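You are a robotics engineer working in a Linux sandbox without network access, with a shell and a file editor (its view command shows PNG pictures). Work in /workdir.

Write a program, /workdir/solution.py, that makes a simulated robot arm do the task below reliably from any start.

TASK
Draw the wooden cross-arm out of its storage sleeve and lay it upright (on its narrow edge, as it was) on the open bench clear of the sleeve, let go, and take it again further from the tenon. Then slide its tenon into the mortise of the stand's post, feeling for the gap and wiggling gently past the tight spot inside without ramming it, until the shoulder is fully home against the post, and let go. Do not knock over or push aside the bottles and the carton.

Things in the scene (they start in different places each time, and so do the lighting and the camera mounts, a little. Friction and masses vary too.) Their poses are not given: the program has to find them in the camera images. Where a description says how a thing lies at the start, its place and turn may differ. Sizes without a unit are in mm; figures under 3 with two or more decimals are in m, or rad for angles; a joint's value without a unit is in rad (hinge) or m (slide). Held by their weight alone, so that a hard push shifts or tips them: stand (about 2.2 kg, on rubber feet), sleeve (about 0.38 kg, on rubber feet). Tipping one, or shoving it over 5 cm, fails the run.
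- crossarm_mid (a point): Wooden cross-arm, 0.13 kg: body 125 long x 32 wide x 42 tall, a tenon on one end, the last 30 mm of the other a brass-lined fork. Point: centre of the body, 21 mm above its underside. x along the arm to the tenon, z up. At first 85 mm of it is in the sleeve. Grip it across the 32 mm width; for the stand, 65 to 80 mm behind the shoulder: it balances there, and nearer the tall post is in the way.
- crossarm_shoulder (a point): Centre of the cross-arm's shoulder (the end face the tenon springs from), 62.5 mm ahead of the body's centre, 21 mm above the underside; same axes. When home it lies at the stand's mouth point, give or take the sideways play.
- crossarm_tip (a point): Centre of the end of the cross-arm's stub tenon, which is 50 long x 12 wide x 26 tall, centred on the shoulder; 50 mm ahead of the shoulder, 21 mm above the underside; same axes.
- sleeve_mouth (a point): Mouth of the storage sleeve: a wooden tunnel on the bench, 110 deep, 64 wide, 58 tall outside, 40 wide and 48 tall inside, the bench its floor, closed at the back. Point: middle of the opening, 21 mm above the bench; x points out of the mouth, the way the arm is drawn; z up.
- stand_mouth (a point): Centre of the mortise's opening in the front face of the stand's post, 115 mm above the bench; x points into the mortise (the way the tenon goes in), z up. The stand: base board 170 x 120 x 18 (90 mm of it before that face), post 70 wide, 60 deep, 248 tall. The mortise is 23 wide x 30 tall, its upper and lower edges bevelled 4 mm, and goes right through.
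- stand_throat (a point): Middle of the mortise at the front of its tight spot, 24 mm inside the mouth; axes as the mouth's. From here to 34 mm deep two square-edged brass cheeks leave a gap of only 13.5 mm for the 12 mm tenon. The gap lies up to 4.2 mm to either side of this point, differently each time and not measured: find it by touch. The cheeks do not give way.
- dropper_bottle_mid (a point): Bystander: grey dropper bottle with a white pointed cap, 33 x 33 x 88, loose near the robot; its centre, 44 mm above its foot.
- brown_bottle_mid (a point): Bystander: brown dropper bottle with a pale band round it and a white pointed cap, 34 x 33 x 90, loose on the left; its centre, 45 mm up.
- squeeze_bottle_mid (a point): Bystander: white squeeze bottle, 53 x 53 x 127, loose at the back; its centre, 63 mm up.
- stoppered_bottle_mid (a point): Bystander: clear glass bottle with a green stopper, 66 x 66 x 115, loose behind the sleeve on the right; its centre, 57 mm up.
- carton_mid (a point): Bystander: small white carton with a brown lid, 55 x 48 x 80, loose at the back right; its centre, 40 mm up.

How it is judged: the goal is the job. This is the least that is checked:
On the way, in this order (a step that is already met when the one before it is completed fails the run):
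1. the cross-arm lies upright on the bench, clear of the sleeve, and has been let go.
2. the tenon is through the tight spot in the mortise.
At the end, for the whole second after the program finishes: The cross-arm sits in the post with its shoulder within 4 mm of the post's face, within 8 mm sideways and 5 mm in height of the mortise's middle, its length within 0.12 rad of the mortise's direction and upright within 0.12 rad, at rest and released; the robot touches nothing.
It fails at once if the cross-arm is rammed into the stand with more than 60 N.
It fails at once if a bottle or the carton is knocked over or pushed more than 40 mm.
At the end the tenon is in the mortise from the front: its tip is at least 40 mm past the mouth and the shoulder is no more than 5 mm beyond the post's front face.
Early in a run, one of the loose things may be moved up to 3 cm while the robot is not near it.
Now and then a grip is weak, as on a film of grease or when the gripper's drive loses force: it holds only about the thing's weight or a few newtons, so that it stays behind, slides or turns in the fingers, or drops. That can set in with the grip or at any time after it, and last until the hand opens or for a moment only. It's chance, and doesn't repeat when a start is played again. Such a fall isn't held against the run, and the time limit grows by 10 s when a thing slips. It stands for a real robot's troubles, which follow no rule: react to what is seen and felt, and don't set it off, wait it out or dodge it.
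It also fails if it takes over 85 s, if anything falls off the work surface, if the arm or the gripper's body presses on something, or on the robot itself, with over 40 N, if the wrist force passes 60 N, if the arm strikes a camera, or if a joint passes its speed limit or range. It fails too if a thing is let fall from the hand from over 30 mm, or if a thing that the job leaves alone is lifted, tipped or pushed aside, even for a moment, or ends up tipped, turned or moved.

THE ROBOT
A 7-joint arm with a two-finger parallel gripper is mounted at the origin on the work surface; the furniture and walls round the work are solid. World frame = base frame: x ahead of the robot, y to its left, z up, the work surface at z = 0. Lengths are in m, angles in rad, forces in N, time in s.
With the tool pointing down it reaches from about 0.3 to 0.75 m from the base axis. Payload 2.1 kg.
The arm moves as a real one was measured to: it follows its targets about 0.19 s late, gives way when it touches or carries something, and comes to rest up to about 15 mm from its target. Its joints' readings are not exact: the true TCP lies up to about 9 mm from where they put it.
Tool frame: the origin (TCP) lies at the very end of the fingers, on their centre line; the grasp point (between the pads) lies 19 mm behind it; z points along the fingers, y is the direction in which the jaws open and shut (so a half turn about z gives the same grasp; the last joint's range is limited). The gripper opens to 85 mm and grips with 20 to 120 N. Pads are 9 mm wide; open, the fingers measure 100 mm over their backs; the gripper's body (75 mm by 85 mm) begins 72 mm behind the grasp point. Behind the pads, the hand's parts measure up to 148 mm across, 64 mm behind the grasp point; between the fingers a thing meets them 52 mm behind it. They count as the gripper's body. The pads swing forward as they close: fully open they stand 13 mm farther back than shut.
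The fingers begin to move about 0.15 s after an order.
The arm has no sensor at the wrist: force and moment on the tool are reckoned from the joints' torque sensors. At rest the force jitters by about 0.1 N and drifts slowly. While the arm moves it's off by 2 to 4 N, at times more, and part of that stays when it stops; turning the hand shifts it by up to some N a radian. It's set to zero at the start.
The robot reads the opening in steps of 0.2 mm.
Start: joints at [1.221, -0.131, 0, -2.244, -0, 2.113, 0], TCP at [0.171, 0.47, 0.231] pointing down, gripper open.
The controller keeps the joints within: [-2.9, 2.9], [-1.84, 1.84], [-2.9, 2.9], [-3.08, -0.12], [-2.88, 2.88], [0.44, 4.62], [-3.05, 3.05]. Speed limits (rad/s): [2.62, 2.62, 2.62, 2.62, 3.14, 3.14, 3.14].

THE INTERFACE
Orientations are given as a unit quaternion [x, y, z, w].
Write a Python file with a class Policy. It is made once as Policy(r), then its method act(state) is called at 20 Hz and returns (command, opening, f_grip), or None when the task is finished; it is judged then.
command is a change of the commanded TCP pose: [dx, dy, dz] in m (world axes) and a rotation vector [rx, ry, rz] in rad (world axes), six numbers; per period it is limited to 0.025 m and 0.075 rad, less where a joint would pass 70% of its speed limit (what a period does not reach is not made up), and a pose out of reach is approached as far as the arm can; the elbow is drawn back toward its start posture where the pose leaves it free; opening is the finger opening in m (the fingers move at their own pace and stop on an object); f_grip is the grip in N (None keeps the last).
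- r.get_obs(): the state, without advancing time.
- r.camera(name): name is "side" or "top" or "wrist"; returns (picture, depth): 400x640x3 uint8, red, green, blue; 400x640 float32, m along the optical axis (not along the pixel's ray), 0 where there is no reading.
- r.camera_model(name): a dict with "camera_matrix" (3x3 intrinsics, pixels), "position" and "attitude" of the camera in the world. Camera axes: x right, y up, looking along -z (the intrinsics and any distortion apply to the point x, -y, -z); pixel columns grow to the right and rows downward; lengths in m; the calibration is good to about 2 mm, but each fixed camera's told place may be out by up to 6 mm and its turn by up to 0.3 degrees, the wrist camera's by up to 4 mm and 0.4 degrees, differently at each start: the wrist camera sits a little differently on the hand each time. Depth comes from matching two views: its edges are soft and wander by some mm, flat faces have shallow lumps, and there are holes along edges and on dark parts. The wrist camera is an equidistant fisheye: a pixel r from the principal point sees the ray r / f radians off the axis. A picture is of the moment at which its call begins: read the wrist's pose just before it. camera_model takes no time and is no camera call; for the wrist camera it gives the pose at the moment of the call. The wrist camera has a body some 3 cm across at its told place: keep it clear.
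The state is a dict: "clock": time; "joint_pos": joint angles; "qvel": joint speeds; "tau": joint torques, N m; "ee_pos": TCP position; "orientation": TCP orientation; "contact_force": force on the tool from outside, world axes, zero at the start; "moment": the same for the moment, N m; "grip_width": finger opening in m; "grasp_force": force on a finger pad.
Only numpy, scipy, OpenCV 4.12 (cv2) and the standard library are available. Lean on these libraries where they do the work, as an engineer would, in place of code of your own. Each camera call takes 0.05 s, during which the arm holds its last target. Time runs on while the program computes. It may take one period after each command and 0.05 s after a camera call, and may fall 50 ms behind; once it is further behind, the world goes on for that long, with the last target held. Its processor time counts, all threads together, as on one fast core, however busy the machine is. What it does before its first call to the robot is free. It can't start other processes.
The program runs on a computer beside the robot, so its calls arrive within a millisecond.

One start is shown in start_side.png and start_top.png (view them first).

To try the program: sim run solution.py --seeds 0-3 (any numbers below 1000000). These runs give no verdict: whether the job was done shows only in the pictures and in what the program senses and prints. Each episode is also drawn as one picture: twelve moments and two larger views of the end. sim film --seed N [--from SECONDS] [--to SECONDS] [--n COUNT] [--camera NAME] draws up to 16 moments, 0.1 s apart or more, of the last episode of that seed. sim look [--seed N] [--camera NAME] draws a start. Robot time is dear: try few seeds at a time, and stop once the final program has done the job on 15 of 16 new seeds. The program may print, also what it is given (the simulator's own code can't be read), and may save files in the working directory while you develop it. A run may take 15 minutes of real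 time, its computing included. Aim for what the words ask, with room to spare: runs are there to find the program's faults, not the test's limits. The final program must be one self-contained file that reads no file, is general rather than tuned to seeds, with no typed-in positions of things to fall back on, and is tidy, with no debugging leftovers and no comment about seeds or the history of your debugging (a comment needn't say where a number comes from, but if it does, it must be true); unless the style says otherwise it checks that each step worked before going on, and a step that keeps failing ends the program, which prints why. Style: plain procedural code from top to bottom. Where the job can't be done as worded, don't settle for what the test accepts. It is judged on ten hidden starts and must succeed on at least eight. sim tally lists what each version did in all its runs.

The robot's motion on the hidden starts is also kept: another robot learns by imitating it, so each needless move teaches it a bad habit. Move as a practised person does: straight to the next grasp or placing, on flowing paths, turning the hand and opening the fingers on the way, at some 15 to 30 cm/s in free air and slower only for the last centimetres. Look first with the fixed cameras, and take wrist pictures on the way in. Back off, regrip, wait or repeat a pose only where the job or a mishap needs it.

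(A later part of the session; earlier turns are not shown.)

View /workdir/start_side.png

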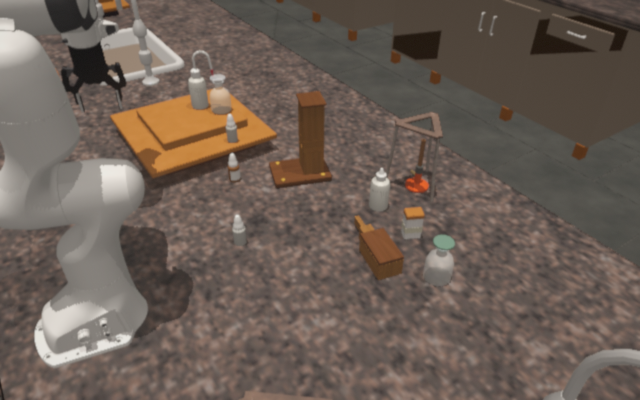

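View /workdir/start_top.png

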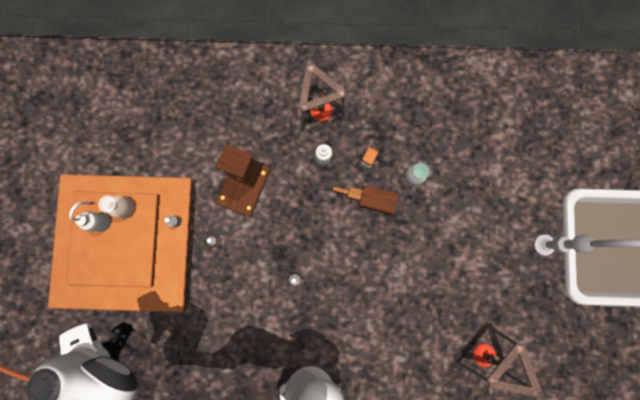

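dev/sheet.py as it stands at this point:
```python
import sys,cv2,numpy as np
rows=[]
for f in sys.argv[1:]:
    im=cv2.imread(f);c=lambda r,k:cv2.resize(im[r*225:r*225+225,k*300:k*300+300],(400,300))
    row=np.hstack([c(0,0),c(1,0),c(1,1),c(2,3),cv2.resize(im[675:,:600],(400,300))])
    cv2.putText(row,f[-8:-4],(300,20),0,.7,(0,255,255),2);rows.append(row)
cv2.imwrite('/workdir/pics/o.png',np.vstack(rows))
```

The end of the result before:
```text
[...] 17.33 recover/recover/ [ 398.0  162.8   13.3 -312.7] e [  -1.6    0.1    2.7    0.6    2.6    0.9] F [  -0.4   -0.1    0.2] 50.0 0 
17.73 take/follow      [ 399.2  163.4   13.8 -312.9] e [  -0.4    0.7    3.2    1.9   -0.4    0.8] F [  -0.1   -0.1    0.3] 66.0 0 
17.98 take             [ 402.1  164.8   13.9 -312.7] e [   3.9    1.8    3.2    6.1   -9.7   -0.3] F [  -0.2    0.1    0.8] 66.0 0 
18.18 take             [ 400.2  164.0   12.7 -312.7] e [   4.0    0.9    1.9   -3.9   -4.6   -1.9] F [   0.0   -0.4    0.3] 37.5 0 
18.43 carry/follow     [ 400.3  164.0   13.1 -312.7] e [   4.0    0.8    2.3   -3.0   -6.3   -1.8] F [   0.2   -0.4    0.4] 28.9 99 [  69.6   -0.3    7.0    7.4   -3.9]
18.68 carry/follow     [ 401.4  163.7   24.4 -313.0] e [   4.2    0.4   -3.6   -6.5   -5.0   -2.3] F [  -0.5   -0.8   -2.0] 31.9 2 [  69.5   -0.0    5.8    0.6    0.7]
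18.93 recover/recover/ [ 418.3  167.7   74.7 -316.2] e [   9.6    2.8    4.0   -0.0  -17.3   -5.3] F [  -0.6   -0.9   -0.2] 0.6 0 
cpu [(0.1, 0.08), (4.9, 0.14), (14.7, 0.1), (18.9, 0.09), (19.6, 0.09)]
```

```bash
cd /workdir && awk 'length>120' solution.py; md5sum solution.py; sim run solution.py --seeds 2000-2005 | tee dev/final.log; python3 dev/sheet.py $(grep -o '/workdir/pics/film[^ ]*' dev/final.log)
```

View /workdir/pics/o.png

```text
549eb215b76a0337e28ae93e58668595  solution.py
seed 2000: ran (18.65 s)
  peaks (forces smoothed over 0.04 s; joint_speed as a share of its limit): {'wrist_N': 8.85, 'joint_speed': 0.45}
  printed:
    home: shoulder 3.0 mm from the post, hanging by 0.105 rad
seed 2001: ran (16.47 s, 0.07 s of it while the program computed)
  peaks (forces smoothed over 0.04 s; joint_speed as a share of its limit): {'wrist_N': 9.67, 'joint_speed': 0.45}
  printed:
    home: shoulder 2.8 mm from the post, hanging by 0.104 rad
seed 2002: ran (18.92 s, 0.07 s of it while the program computed)
  peaks (forces smoothed over 0.04 s; joint_speed as a share of its limit): {'wrist_N': 9.78, 'joint_speed': 0.43}
  printed:
    home: shoulder 2.6 mm from the post, hanging by 0.101 rad
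seed 2003: ran (16.21 s, 0.06 s of it while the program computed)
  peaks (forces smoothed over 0.04 s; joint_speed as a share of its limit): {'wrist_N': 9.12, 'joint_speed': 0.35}
  printed:
    home: shoulder 2.6 mm from the post, hanging by 0.099 rad
seed 2004: ran (17.47 s, 0.12 s of it while the program computed)
  peaks (forces smoothed over 0.04 s; joint_speed as a share of its limit): {'wrist_N': 7.15, 'joint_speed': 0.41}
  printed:
    home: shoulder 2.4 mm from the post, hanging by 0.097 rad
seed 2005: ran (16.56 s, 0.06 s of it while the program computed)
  peaks (forces smoothed over 0.04 s; joint_speed as a share of its limit): {'wrist_N': 12.53, 'joint_speed': 0.37}
  printed:
    home: shoulder 2.6 mm from the post, hanging by 0.097 rad
seed 2000 drawn, picture: /workdir/pics/film_86_2000.png
seed 2001 drawn, picture: /workdir/pics/film_86_2001.png
seed 2002 drawn, picture: /workdir/pics/film_86_2002.png
seed 2003 drawn, picture: /workdir/pics/film_86_2003.png
seed 2004 drawn, picture: /workdir/pics/film_86_2004.png
seed 2005 drawn, picture: /workdir/pics/film_86_2005.png
6 run
```

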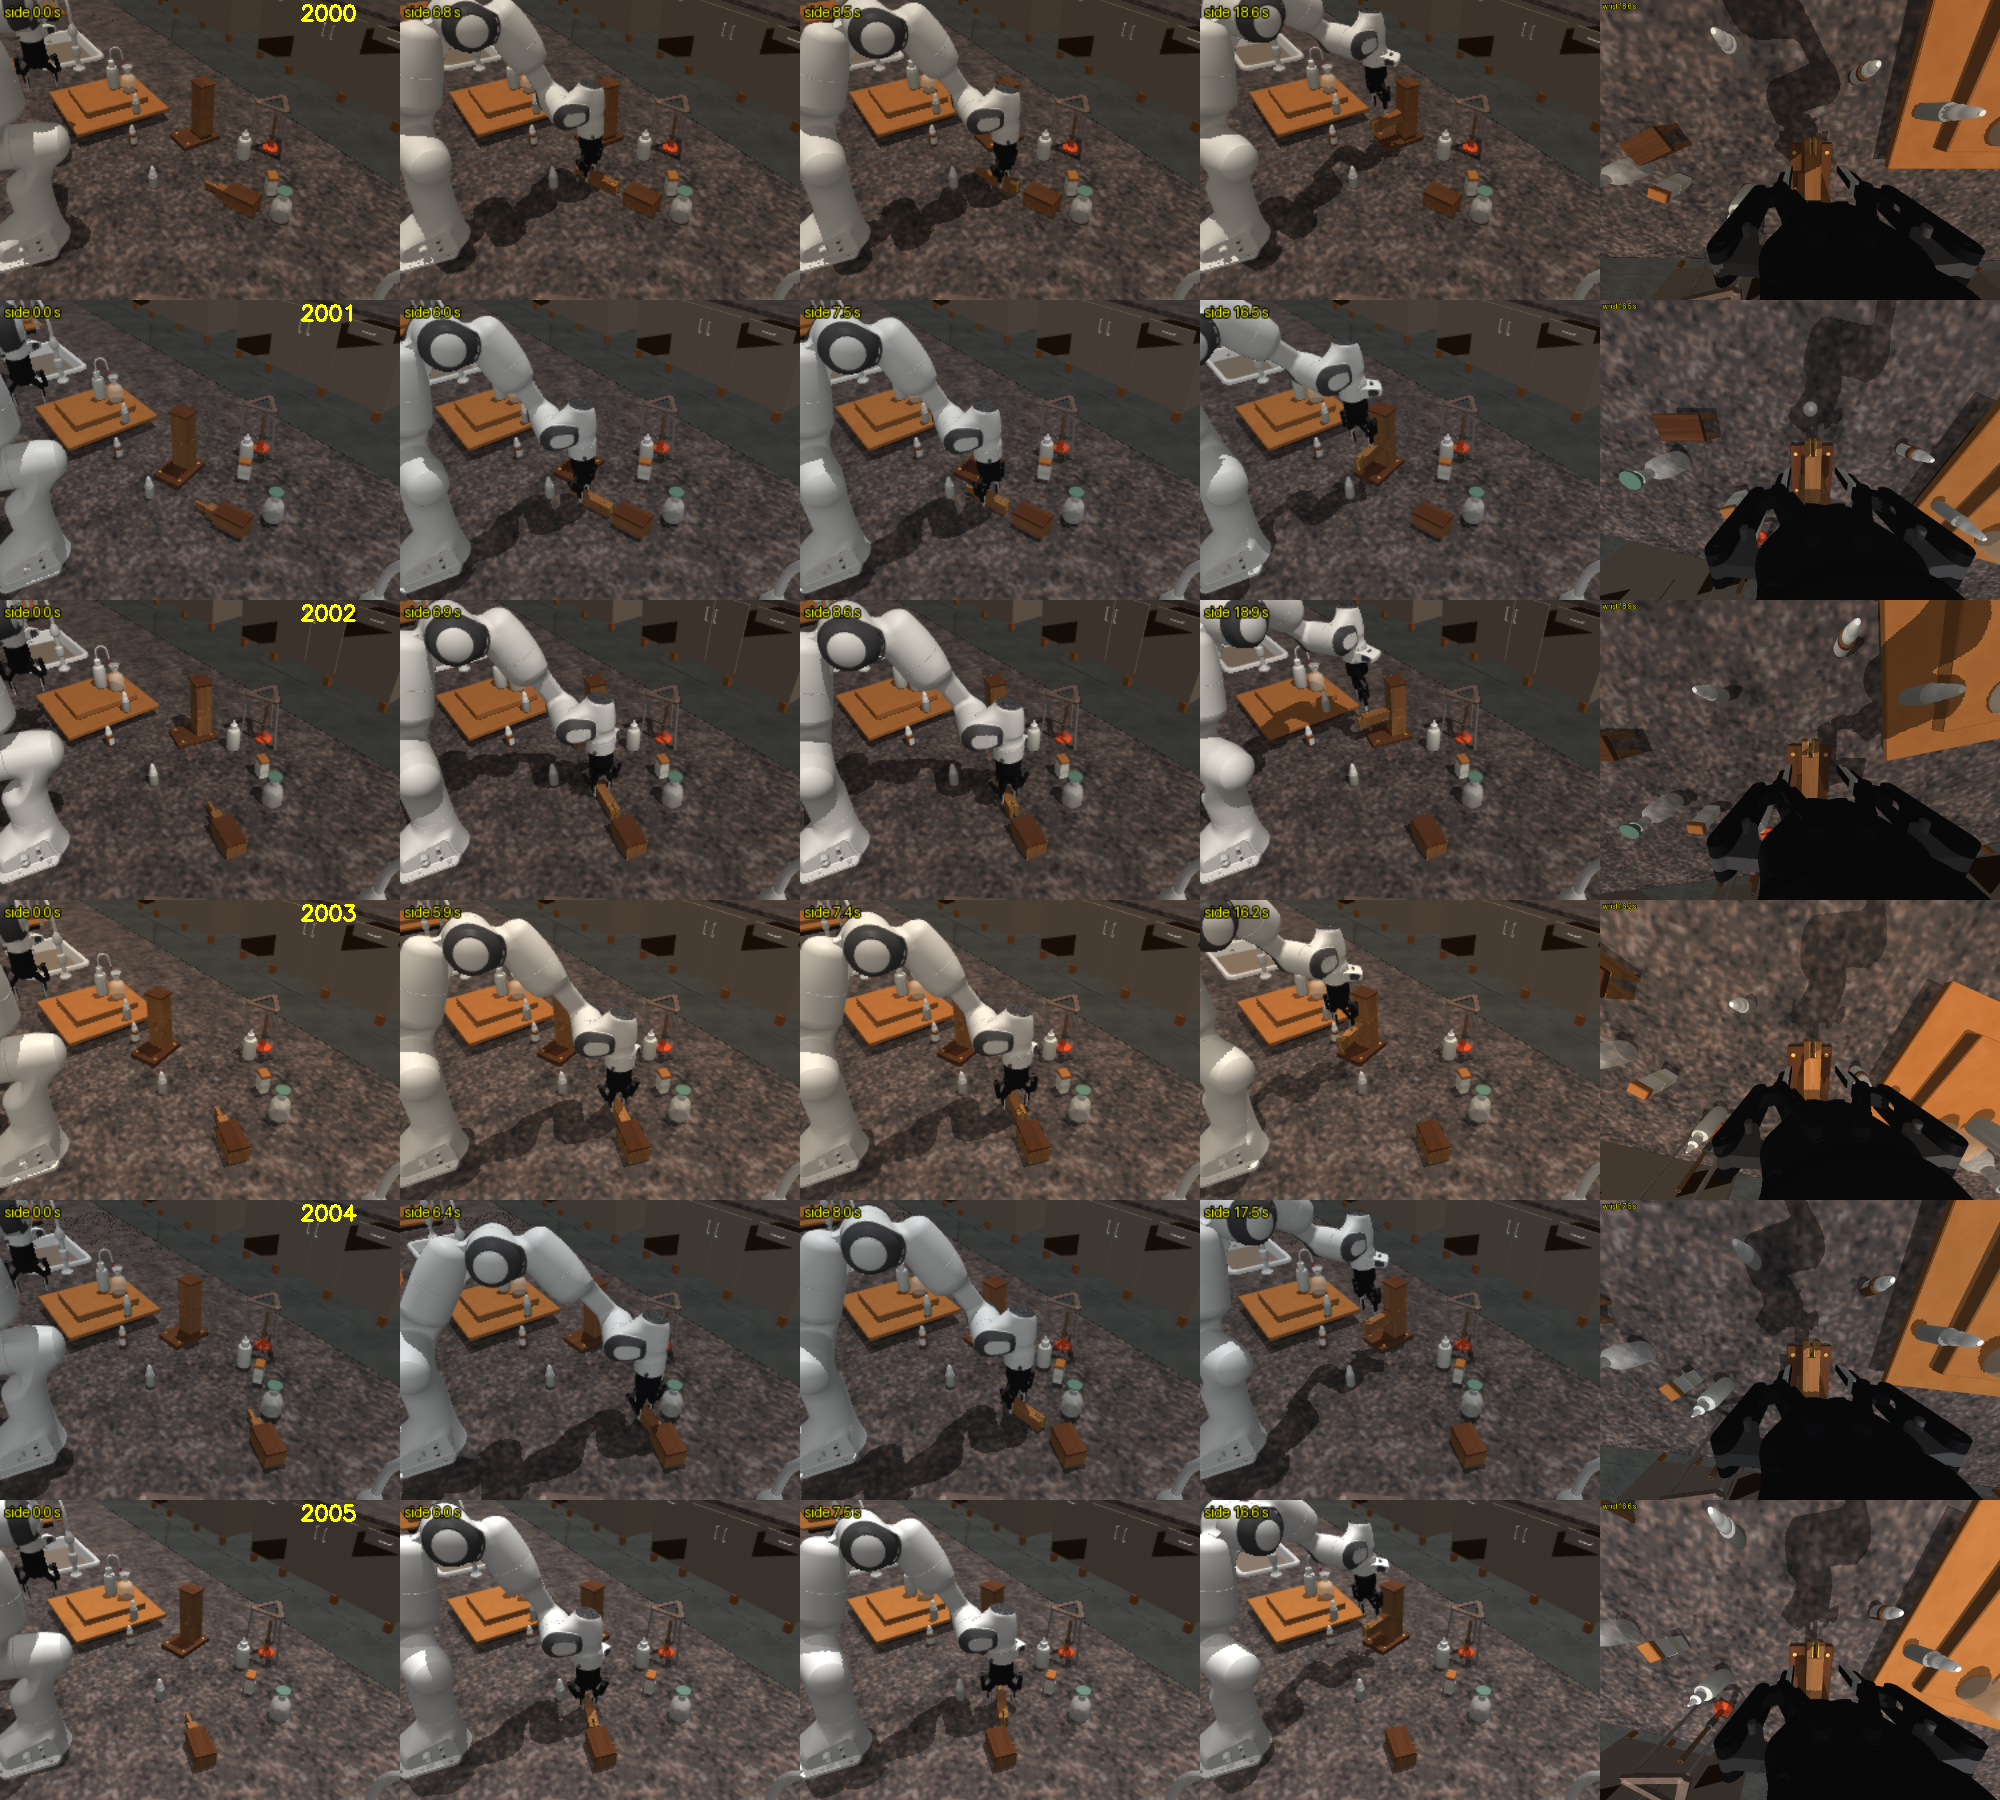

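```bash
cd /workdir && sim film --seed 2004 --from 3.5 --to 9.5 --n 16 --camera wrist | tee dev/p.log; cp $(grep -o '/workdir/pics/[^ ]*' dev/p.log) pics/o2.png; sim run solution.py --seeds 2006-2010 | tee dev/final2.log; python3 dev/sheet.py $(grep -o '/workdir/pics/film[^ ]*' dev/final2.log)
```

View /workdir/pics/o2.png

View /workdir/pics/o.png

```text
picture: /workdir/pics/part_8_2004.png
seed 2006: ran (16.3 s)
  peaks (forces smoothed over 0.04 s; joint_speed as a share of its limit): {'wrist_N': 8.5, 'joint_speed': 0.46}
  printed:
    home: shoulder 3.1 mm from the post, hanging by 0.101 rad
seed 2007: ran (15.6 s, 0.05 s of it while the program computed)
  peaks (forces smoothed over 0.04 s; joint_speed as a share of its limit): {'wrist_N': 10.68, 'joint_speed': 0.42}
  printed:
    home: shoulder 3.3 mm from the post, hanging by 0.106 rad
seed 2008: ran (20.3 s)
  peaks (forces smoothed over 0.04 s; joint_speed as a share of its limit): {'wrist_N': 11.63, 'joint_speed': 0.47}
  printed:
    8.9 s: the fingers have lost the cross-arm
    home: shoulder 3.0 mm from the post, hanging by 0.100 rad
seed 2009: ran (17.0 s)
  peaks (forces smoothed over 0.04 s; joint_speed as a share of its limit): {'wrist_N': 7.51, 'joint_speed': 0.4}
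  printed:
    home: shoulder 2.6 mm from the post, hanging by 0.099 rad
seed 2010: ran (19.17 s, 0.07 s of it while the program computed)
  peaks (forces smoothed over 0.04 s; joint_speed as a share of its limit): {'wrist_N': 9.45, 'joint_speed': 0.4}
  printed:
    home: shoulder 2.8 mm from the post, hanging by 0.099 rad
seed 2006 drawn, picture: /workdir/pics/film_91_2006.png
seed 2007 drawn, picture: /workdir/pics/film_91_2007.png
seed 2008 drawn, picture: /workdir/pics/film_91_2008.png
seed 2009 drawn, picture: /workdir/pics/film_91_2009.png
seed 2010 drawn, picture: /workdir/pics/film_91_2010.png
5 run
```

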